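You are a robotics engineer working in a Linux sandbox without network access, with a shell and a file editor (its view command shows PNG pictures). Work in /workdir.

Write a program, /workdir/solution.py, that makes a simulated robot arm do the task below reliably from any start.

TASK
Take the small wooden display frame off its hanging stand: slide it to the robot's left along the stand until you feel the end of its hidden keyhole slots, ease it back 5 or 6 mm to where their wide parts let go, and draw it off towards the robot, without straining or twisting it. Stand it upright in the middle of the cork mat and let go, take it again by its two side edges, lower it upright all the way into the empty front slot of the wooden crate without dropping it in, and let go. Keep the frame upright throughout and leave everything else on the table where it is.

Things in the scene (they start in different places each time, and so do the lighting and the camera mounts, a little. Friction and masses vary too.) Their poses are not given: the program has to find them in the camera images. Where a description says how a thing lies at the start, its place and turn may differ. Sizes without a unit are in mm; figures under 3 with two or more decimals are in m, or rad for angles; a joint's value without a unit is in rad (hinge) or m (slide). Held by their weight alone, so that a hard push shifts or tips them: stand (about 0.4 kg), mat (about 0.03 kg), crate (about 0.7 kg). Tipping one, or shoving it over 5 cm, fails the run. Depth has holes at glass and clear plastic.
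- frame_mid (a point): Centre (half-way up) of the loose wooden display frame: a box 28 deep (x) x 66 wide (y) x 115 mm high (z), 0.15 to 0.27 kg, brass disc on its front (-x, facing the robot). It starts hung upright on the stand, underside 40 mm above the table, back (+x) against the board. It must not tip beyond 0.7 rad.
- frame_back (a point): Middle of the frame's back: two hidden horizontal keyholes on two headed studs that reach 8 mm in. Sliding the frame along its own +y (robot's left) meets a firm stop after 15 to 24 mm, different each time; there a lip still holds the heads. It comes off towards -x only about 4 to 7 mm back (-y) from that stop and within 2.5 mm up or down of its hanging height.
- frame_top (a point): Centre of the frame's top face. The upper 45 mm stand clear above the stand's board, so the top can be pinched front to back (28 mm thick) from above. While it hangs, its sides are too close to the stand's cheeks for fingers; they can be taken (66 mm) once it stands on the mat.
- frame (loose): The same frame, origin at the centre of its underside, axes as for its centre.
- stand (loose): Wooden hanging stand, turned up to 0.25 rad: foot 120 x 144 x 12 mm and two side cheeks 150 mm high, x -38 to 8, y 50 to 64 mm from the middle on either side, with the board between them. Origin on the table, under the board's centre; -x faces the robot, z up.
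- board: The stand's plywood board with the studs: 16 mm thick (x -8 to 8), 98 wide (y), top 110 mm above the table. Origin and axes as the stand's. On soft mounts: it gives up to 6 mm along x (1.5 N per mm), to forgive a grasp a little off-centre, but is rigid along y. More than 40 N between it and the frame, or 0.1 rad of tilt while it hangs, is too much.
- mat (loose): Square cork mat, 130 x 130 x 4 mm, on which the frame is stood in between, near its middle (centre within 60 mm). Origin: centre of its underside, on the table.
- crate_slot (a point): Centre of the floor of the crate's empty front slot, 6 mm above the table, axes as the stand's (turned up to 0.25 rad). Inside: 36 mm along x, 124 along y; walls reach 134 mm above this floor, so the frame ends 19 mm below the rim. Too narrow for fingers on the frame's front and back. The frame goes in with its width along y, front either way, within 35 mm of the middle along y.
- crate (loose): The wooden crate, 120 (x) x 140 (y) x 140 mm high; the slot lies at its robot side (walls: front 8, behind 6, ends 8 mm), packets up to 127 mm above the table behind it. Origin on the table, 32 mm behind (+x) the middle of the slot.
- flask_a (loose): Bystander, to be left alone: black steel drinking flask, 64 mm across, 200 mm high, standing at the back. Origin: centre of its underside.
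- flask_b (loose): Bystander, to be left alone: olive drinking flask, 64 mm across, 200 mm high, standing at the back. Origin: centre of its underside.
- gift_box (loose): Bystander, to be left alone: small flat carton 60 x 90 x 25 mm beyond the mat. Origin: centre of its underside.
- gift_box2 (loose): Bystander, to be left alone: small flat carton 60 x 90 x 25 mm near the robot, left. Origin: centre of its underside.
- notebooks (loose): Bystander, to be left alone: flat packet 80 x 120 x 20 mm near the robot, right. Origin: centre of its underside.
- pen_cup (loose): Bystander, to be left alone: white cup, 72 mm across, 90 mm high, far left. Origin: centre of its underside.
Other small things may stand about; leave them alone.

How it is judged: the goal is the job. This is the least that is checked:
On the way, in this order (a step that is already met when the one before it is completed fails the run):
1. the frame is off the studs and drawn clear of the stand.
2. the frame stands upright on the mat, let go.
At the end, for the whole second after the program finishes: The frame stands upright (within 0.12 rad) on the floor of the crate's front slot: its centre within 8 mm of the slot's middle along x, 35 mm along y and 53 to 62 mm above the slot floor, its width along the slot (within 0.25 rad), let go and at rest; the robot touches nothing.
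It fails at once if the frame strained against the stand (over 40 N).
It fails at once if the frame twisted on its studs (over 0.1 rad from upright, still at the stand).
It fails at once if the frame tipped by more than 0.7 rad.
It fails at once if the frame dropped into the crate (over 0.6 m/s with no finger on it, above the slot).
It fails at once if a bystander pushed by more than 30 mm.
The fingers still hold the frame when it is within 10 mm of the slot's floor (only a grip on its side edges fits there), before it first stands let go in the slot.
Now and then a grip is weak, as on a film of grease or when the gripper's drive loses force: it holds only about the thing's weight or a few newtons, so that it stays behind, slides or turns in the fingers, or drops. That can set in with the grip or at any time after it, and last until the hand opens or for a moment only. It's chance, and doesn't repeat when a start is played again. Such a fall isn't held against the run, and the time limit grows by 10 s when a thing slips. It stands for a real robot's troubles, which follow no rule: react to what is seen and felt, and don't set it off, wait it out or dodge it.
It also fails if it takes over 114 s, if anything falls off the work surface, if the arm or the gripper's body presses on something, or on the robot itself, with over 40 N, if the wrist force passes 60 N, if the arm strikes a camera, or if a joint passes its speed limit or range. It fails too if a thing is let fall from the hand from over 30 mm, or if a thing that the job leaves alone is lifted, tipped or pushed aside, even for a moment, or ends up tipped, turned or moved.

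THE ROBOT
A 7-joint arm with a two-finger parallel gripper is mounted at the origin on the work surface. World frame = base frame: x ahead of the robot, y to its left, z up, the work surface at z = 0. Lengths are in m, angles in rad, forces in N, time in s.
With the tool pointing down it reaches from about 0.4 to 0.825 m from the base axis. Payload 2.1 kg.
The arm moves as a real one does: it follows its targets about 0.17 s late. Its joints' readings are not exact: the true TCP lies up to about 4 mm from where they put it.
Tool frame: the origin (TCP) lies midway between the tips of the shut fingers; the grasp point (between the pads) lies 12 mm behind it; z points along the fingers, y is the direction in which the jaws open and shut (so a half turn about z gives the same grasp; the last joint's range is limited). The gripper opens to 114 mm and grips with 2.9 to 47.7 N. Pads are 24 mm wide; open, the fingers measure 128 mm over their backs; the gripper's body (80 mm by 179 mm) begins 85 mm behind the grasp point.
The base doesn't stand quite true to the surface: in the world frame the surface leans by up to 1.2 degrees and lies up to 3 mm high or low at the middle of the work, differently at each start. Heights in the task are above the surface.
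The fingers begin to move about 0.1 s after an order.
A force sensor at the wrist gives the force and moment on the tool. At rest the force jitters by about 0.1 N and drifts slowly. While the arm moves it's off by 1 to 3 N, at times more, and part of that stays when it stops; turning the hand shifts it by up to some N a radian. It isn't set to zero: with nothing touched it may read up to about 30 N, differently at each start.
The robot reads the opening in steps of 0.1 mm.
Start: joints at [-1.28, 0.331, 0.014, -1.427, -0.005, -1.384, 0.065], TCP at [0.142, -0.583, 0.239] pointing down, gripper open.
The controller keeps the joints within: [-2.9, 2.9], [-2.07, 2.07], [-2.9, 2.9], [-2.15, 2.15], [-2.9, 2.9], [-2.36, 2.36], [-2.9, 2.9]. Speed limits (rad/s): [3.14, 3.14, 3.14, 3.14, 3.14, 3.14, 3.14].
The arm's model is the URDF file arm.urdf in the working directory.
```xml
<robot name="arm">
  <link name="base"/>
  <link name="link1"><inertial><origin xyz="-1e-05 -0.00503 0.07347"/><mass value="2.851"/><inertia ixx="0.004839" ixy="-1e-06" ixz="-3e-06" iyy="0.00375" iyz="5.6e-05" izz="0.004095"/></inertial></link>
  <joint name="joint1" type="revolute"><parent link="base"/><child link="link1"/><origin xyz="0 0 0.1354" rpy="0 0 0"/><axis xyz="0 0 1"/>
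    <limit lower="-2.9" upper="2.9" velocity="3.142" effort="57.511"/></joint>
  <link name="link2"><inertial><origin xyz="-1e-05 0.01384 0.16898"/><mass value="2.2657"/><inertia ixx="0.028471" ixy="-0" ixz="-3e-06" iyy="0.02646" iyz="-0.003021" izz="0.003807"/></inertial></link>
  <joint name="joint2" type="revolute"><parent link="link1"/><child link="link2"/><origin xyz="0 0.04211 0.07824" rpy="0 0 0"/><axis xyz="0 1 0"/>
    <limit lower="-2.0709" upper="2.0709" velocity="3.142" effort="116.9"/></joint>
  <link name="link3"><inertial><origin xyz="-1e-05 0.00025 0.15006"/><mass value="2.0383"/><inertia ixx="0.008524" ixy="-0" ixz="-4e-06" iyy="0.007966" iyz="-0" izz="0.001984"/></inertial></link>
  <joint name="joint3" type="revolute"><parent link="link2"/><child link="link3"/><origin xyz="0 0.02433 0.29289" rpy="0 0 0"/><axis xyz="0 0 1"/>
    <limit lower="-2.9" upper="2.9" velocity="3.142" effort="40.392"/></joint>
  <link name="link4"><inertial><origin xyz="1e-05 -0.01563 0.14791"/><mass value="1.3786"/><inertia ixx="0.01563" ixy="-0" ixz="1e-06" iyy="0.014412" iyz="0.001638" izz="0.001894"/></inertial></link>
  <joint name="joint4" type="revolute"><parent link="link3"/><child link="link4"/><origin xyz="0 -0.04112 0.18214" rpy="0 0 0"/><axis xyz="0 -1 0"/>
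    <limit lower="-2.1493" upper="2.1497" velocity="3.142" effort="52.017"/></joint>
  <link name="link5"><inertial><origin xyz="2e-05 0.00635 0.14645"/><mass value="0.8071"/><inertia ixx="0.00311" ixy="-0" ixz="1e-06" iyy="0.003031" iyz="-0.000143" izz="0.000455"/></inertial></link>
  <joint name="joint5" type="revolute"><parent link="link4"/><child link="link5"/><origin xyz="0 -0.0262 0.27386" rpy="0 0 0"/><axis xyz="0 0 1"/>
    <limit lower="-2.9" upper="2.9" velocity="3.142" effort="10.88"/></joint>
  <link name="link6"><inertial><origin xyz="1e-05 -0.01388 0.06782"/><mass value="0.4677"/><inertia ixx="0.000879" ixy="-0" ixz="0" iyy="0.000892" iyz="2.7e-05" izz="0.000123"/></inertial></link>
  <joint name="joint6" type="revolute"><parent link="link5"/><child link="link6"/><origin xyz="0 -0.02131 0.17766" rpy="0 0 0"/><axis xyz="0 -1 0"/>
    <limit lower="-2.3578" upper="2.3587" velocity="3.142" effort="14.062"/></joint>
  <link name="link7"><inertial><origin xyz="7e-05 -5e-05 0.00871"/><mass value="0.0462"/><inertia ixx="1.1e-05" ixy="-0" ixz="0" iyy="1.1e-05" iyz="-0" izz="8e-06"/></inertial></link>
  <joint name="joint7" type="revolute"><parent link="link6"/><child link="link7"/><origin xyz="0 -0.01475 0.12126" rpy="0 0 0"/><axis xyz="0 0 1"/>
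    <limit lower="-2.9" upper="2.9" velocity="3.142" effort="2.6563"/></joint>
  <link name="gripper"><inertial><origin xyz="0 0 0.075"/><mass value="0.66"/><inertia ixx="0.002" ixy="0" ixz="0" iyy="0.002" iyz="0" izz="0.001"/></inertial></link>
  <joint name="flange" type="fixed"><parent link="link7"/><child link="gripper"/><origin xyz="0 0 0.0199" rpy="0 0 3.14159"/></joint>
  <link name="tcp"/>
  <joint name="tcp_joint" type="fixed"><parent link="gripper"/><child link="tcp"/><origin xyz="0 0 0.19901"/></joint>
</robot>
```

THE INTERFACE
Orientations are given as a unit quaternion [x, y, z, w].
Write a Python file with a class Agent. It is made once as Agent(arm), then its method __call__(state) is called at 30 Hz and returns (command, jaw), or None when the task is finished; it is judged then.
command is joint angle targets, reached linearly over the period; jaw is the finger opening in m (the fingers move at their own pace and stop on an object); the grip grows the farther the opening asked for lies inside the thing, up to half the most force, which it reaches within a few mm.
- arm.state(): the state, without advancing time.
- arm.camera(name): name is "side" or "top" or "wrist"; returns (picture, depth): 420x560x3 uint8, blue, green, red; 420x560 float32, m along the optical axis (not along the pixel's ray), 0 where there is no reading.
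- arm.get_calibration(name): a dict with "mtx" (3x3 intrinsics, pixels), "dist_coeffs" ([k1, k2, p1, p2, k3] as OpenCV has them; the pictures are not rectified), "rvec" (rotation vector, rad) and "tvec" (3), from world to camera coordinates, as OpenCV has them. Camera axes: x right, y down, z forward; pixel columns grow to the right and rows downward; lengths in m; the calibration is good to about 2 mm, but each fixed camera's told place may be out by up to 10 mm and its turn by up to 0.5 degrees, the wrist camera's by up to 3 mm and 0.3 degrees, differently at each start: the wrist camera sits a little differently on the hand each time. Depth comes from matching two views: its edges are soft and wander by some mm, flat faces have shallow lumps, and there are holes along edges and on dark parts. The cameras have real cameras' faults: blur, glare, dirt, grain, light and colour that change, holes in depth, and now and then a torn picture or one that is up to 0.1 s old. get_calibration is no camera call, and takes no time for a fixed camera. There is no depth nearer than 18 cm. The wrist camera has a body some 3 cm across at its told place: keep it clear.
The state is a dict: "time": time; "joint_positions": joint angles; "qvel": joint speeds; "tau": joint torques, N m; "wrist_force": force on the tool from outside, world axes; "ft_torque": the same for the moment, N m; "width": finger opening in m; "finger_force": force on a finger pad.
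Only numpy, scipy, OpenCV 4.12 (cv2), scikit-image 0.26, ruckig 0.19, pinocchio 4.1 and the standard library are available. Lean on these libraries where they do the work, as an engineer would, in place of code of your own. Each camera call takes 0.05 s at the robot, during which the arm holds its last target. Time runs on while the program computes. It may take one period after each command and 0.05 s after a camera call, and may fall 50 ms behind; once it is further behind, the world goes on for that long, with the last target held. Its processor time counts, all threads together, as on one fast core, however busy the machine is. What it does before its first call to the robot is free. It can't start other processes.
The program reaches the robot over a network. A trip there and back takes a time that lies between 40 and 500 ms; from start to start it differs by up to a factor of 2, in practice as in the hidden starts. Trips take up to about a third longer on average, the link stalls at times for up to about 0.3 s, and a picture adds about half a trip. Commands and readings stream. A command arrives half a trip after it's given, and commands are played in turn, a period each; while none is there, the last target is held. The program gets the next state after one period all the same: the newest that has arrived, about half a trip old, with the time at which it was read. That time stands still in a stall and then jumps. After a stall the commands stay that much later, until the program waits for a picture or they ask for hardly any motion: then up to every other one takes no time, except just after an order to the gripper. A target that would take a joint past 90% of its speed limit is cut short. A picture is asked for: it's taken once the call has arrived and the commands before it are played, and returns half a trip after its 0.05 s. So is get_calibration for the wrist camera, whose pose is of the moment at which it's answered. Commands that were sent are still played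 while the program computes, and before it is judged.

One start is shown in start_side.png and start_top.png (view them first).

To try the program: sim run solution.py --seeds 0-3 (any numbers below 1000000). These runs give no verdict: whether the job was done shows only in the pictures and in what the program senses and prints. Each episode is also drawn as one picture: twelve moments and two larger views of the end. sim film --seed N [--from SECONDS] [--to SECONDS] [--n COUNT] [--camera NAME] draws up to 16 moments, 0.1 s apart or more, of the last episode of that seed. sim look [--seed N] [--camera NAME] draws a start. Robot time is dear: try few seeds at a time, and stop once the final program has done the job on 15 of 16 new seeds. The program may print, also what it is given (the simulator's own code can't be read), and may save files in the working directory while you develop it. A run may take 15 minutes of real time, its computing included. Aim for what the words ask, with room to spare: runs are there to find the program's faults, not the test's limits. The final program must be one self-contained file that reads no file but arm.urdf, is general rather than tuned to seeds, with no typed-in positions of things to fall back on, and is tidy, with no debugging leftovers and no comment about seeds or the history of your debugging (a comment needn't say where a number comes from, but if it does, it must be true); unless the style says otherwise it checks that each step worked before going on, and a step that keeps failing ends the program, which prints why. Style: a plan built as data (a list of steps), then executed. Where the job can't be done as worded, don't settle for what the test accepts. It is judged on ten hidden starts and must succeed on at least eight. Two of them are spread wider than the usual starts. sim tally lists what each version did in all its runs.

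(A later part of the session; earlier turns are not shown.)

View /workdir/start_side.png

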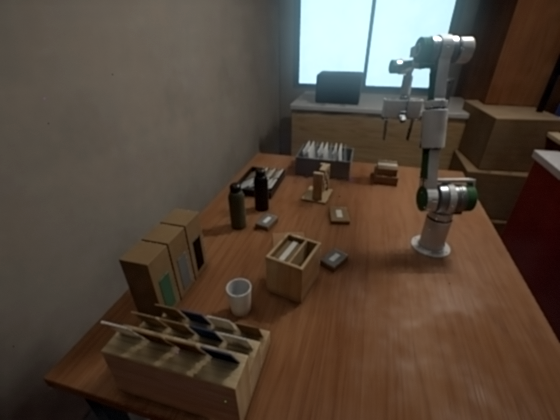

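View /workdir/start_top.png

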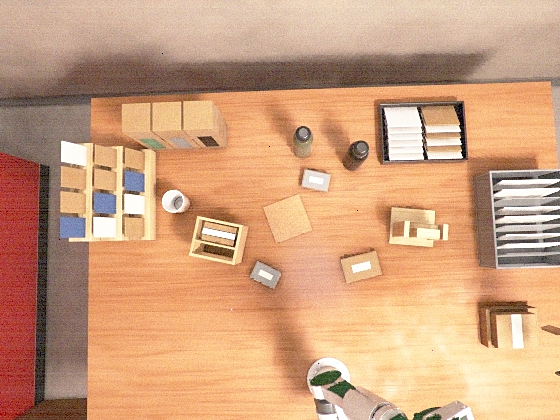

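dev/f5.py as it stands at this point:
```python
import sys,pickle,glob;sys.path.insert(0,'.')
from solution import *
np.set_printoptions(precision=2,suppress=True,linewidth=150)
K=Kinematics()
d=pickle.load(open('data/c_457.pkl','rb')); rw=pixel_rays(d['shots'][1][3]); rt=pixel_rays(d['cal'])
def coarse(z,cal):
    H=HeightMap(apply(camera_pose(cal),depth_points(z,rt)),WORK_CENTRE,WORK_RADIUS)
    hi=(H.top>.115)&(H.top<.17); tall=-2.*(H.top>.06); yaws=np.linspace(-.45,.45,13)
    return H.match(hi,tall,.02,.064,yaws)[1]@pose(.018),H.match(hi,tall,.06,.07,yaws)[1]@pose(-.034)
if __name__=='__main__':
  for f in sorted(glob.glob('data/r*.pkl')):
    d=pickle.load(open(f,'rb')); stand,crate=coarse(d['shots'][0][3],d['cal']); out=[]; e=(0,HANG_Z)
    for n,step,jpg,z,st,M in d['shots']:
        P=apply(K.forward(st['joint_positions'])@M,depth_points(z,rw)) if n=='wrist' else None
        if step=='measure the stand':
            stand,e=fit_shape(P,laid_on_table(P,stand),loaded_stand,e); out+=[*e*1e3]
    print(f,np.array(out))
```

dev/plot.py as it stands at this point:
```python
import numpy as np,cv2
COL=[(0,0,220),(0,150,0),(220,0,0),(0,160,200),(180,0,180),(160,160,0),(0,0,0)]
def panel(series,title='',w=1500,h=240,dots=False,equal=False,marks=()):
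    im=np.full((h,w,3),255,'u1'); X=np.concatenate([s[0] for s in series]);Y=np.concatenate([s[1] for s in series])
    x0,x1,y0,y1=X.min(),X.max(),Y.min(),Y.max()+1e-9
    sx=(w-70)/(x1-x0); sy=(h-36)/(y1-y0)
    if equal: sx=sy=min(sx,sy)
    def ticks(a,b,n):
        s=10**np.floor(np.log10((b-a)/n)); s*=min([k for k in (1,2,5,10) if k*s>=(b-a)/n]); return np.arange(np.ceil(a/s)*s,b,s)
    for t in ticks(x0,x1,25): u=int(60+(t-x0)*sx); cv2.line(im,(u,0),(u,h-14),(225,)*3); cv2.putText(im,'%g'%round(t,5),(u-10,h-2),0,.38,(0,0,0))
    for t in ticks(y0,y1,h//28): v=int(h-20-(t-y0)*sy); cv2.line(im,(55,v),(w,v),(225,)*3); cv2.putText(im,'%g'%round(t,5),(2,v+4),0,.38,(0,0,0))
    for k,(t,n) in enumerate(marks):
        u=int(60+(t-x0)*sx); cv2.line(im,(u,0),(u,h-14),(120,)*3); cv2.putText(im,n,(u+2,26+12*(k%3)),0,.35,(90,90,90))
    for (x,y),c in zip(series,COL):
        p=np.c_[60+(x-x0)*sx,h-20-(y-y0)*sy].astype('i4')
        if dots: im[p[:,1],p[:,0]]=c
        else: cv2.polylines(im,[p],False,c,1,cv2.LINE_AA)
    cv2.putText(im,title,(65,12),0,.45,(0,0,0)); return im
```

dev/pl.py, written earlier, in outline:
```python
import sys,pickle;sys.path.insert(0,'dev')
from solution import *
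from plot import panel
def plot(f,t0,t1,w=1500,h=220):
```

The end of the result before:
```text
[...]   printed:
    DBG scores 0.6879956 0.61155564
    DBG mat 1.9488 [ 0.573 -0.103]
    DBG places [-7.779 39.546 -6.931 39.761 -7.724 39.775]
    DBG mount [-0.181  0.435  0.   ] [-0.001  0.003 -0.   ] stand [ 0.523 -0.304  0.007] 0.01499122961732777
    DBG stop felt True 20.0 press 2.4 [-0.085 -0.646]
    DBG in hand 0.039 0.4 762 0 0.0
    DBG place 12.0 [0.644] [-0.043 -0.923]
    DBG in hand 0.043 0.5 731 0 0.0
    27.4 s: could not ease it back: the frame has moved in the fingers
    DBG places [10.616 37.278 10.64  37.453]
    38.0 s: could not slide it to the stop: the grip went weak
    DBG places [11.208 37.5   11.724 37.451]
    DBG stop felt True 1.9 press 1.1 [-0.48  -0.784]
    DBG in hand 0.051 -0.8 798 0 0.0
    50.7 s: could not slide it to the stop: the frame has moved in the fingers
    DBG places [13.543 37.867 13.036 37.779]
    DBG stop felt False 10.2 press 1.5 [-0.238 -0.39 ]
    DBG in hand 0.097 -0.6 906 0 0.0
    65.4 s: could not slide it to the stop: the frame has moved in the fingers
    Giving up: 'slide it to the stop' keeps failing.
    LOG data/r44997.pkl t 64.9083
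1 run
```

```bash
cd /workdir; cat > dev/f6.py <<'E'
import sys;sys.path.insert(0,'dev')
from f5 import *
from plot import panel
rows=[]
for f,idx in (('76302',[0]),('44997',[0,2,4])):
    d=pickle.load(open(f'data/r{f}.pkl','rb')); stand,crate=coarse(d['shots'][0][3],d['cal'])
    sh=[s for s in d['shots'] if s[1].startswith('recover')]
    for i in idx:
        n,step,jpg,z,st,M=sh[i]
        P=apply(K.forward(st['joint_positions'])@M,depth_points(z,rw)); S,_=fit_shape(P,laid_on_table(P,stand),lambda:STAND) if 0 else (laid_on_table(P,stand),0)
        L=within(apply(inv(S),P),(-75,40),(-90,90),(5,170))*1e3; tt=L[:,2]>140
        rows.append(np.hstack([cv2.imdecode(jpg,1),panel([(L[~tt,0],L[~tt,1]),(L[tt,0],L[tt,1])],f,400,420,1,1),panel([(L[:,1],L[:,2])],f,520,420,1,1),panel([(L[abs(L[:,1]-5)<25,0],L[abs(L[:,1]-5)<25,2])],f,400,420,1,1)]))
cv2.imwrite('pics/b.png',np.vstack(rows))
from pl import plot
cv2.imwrite('pics/a.png',np.vstack([plot('44997',18,30),plot('76302',25,33)]))
E
python dev/f6.py
```

View /workdir/pics/b.png

View /workdir/pics/a.png

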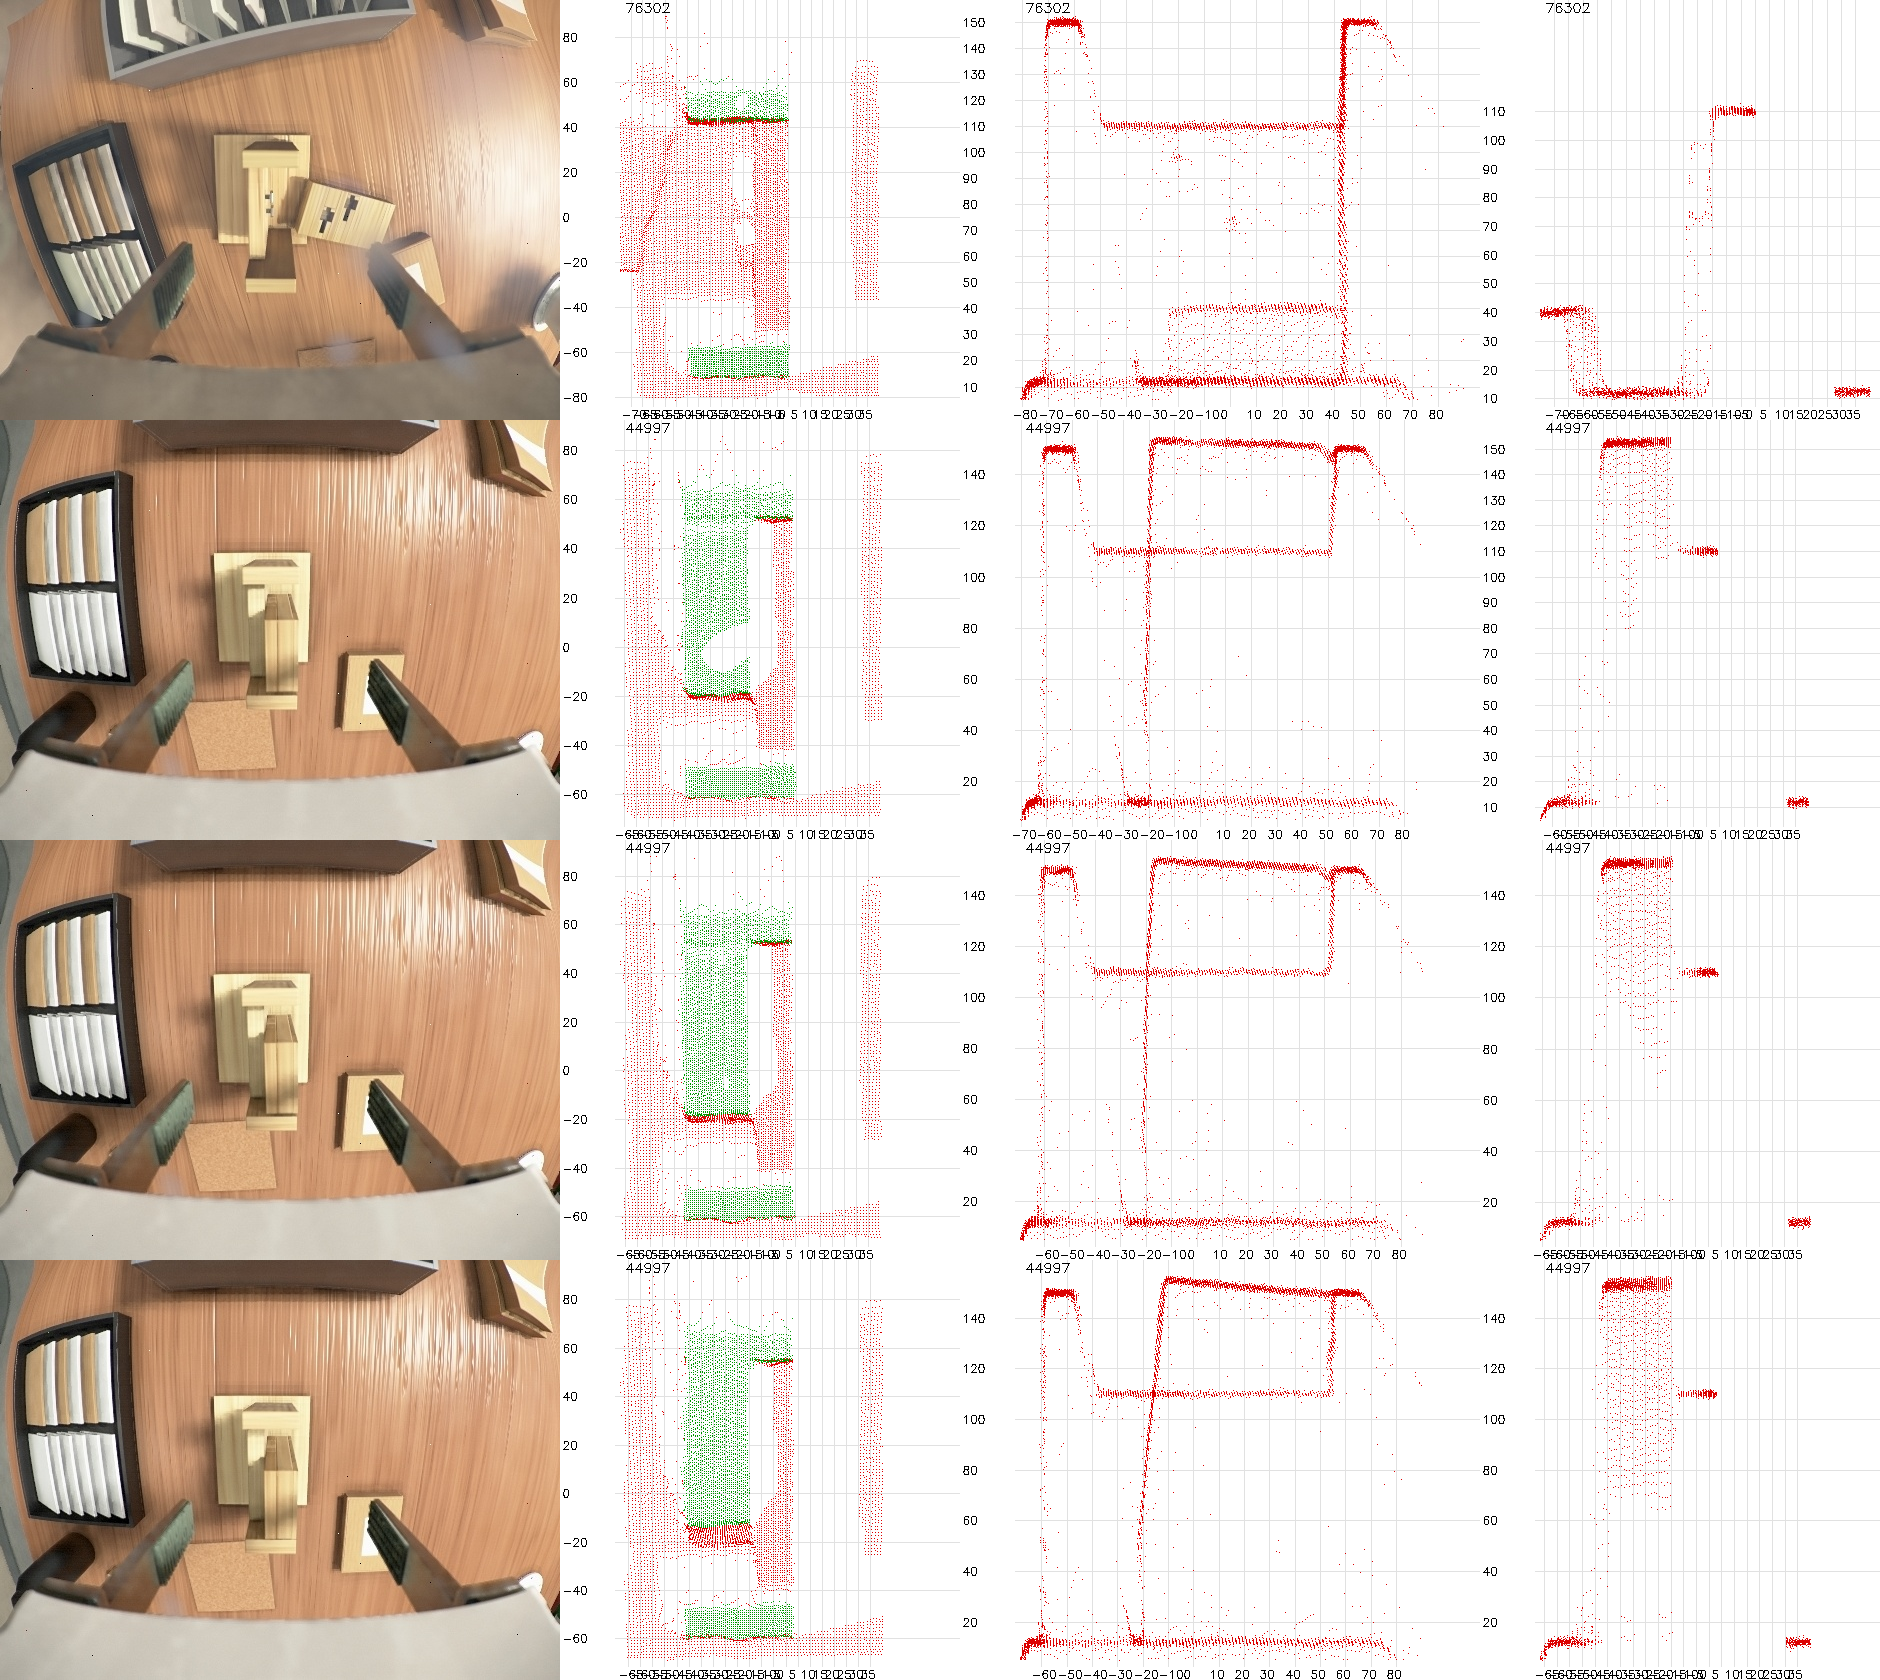

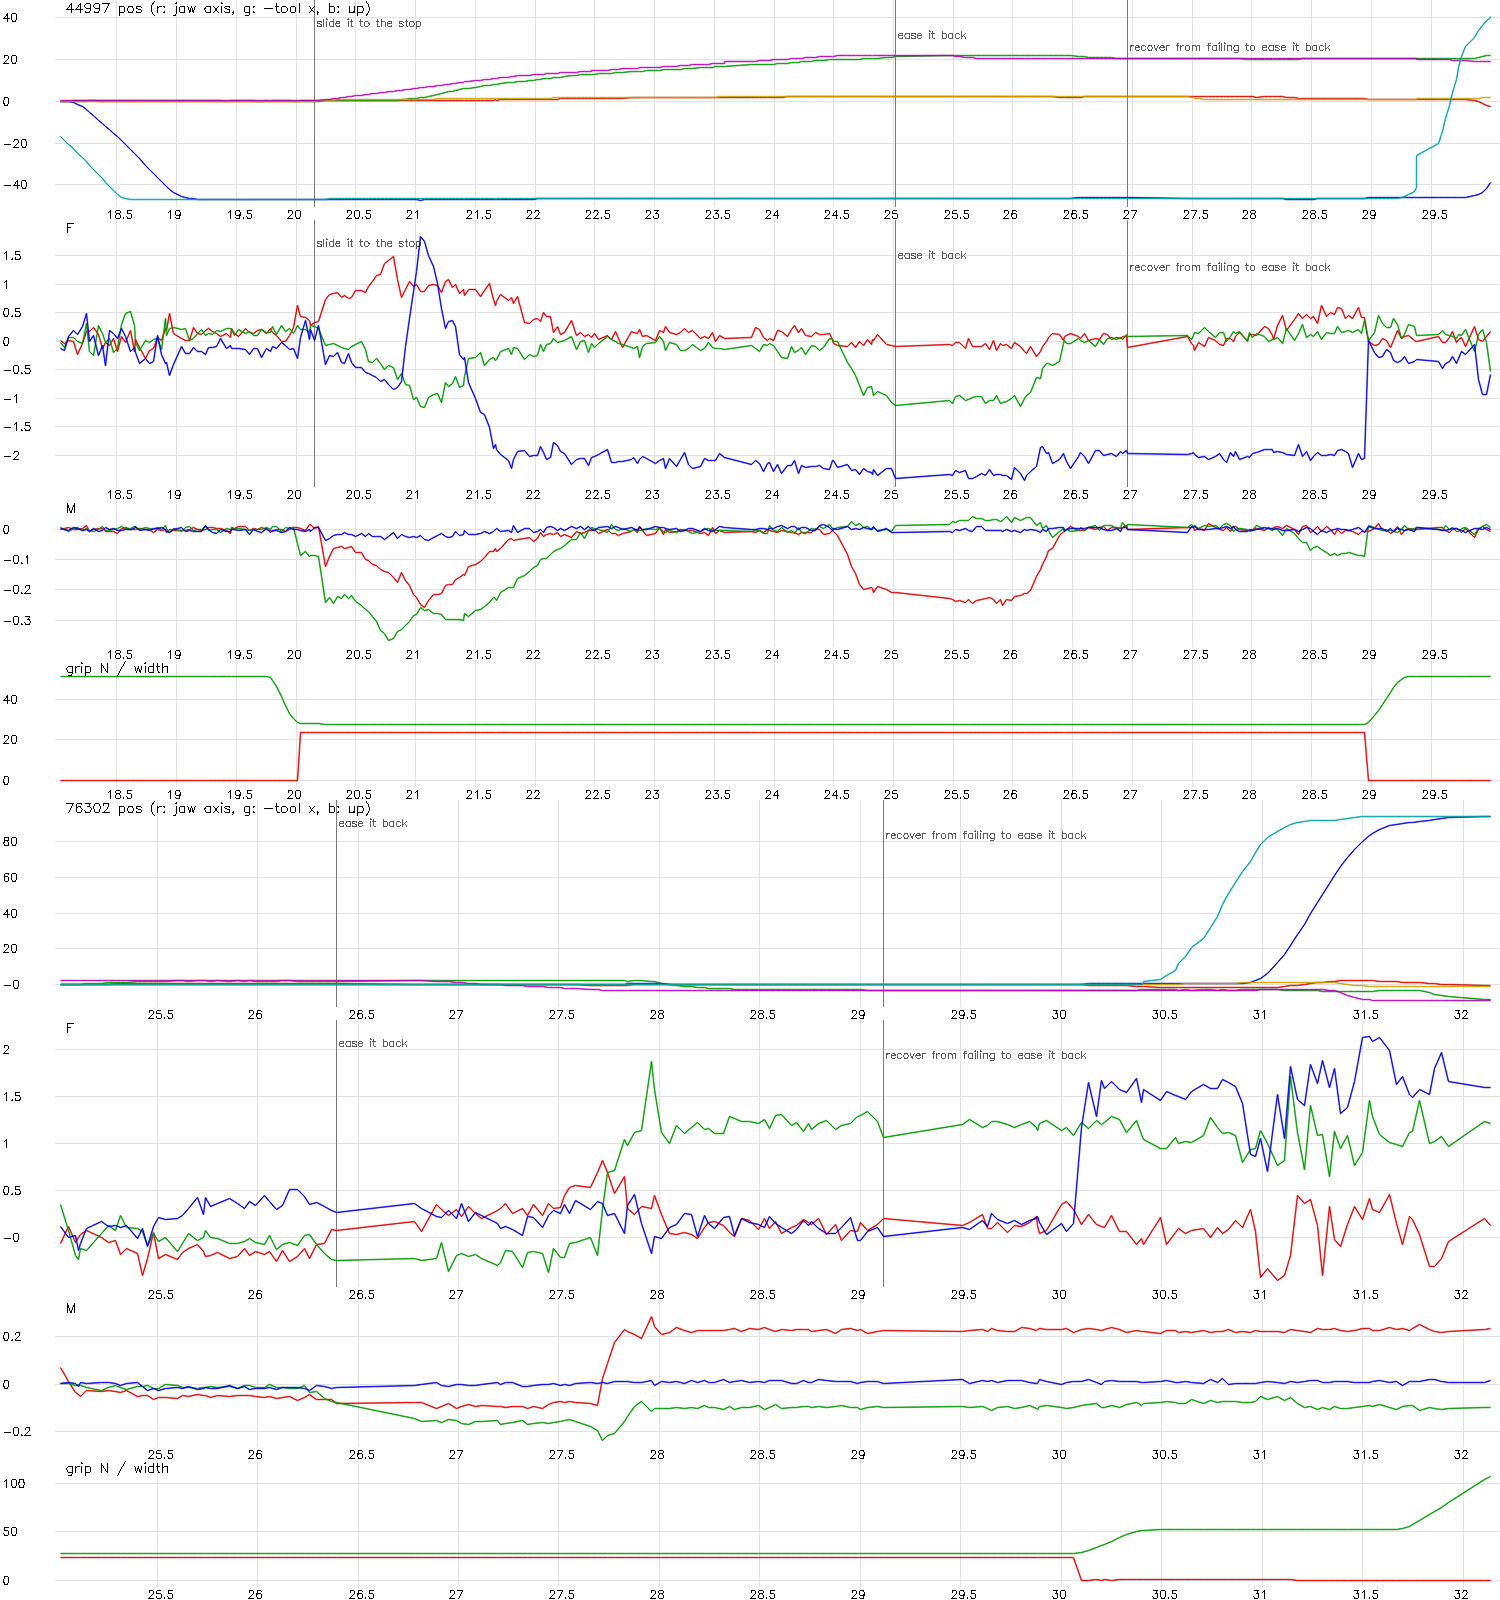

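```bash
cd /workdir; cat > dev/w.py <<'E'
import pickle,glob,sys,numpy as np
for f in sorted(glob.glob(sys.argv[1]+'/r*.pkl')):
    d=pickle.load(open(f,'rb')); out=[]; last=None
    for st,c,step in d['log']:
        w=st['width']*1e3; ff=st['finger_force']
        if ff>1 and c[1]<st['width']-.004:
            k=(round(w,1),int(round(ff/3)*3))
            if k!=last: out.append('%s%.2f:%.1f/%d'%('\n   '+step[:12]+' ' if last is None else '',st['time'],*k))
            last=k
        else: last=None
    print(f,' '.join(out)[:900])
E
python dev/w.py old; python dev/w.py data
```

```text
old/r04050.pkl 
   grip 11.77:28.1/9 11.80:28.0/24
old/r09480.pkl 
   grip 11.03:28.0/24 11.33:27.9/21 11.93:27.9/24
old/r11419.pkl 
   pinch the fr 18.87:28.0/24 18.92:27.9/24 39.75:27.8/24 
   grip its sid 47.91:65.9/24
old/r18953.pkl 
   pinch the fr 20.06:27.9/24 
   grip its sid 50.49:65.9/24
old/r22320.pkl 
   pinch the fr 17.26:27.9/24 
   grip its sid 44.74:65.9/24 45.02:65.9/18 45.48:65.9/24
old/r24444.pkl 
   pinch the fr 20.41:28.0/24 22.57:27.9/24 23.01:28.0/24 24.07:27.9/24 25.08:28.0/24 25.92:27.9/24 26.56:28.0/24 26.88:27.9/24 40.42:28.0/24 40.46:27.9/24 
   grip its sid 53.50:65.9/24
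old/r24546.pkl 
   pinch the fr 18.12:28.0/24 38.59:27.9/24 
   grip its sid 46.09:65.9/9 46.11:65.9/24
old/r25530.pkl 
   pinch the fr 19.38:28.0/21 19.41:28.0/24 30.43:27.9/24 30.47:28.0/24 31.72:27.9/24 31.77:28.0/24 32.11:27.9/24 32.16:28.0/24 35.70:27.9/24 37.93:27.8/24
old/r28867.pkl 
   pinch the fr 18.93:28.1/6 18.98:28.0/24 38.87:27.9/24 
   grip its sid 46.26:65.9/24
old/r38913.pkl 
   pinch the fr 21.38:27.9/24 21.57:27.9/15 21.61:27.9/9 21.68:28.0/6 22.23:27.9/6 
   pinch the fr 29.93:28.0/18 29.97:27.9/24 
   grip its sid 58.53:65.9/24 58.73:65.9/9
old/r47331.pkl 
   pinch the fr 18.32:28.0/24 20.67:27.9/24 21.65:28.0/24 22.58:27.9/24 22.69:28.0/24 35.72:27.9/24 
   grip its sid 44.32:65.9/18 44.34:65.9/24
old/r47828.pkl 
   pinch the fr 18.79:27.9/24 
   grip its sid 48.50:65.9/15 48.52:65.9/24
old/r48768.pkl 
   grip 11.97:28.0/18 12.02:28.0/24 27.14:27.9/24 27.61:28.0/24
old/r53485.pkl 
   pinch the fr 18.35:28.0/24 18.54:27.8/24 31.09:27.9/24 
   grip its sid 46.72:65.9/9 46.75:65.9/24
old/r54343.pkl 
   pinch the fr 20.33:28.0/24 20.36:27.9/24 
   grip its sid 49.21:65.9/24
old/r57507.pkl 
   pinch the fr 19.58:28.0/24 38.83:27.9/24 
   grip its sid 47.23:66.3/0 47.26:66.1/24
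old/r59041.pkl 
   pinch the fr 17.42:28.0/21 17.45:28.0/24
old/r61631.pkl 
   pinch the fr 20.93:28.0/24 21.08:27.8/24 21.12:27.9/9 21.15:28.0/6
old/r65065.pkl 
   pinch the fr 17.57:28.0/21 17.62:28.0/24 38.80:27.9/24 
   grip its sid 47.17:65.9/24
old/r86730.pkl 
   pinch the fr 18.59:28.0/21 18.62:27.9/24 
   grip its sid 45.81:65.9/24
old/r91716.pkl 
   pinch the fr 18.18:28.0/24 37.24:27.9/24 
   grip its sid 45.25:65.9/24 46.75:65.9/21 46.77:65.9/18 46.85:65.9/24
old/r94639.pkl 
   grip 12.81:28.2/3 12.83:28.0/24 26.00:27.9/24 26.17:28.0/24
data/r13131.pkl 
   pinch the fr 19.73:28.0/24 21.19:27.9/24 26.17:28.0/24 26.29:27.9/24 28.81:28.0/24 28.84:27.9/24 30.63:30.7/0 
   carry it to  31.29:28.3/24 31.32:28.2/24 31.35:28.1/24 
   grip its sid 44.98:65.9/24 53.41:66.1/3 
   recover from 61.07:66.1/24
data/r44997.pkl 
   pinch the fr 20.04:28.0/24 20.25:27.8/24 
   pinch the fr 36.61:28.0/24 36.76:27.8/24 36.80:28.0/6 37.48:28.1/6 37.67:28.0/6 
   pinch the fr 46.26:28.0/24 
   pinch the fr 58.95:28.0/24
data/r76302.pkl 
   pinch the fr 19.58:28.0/24
```

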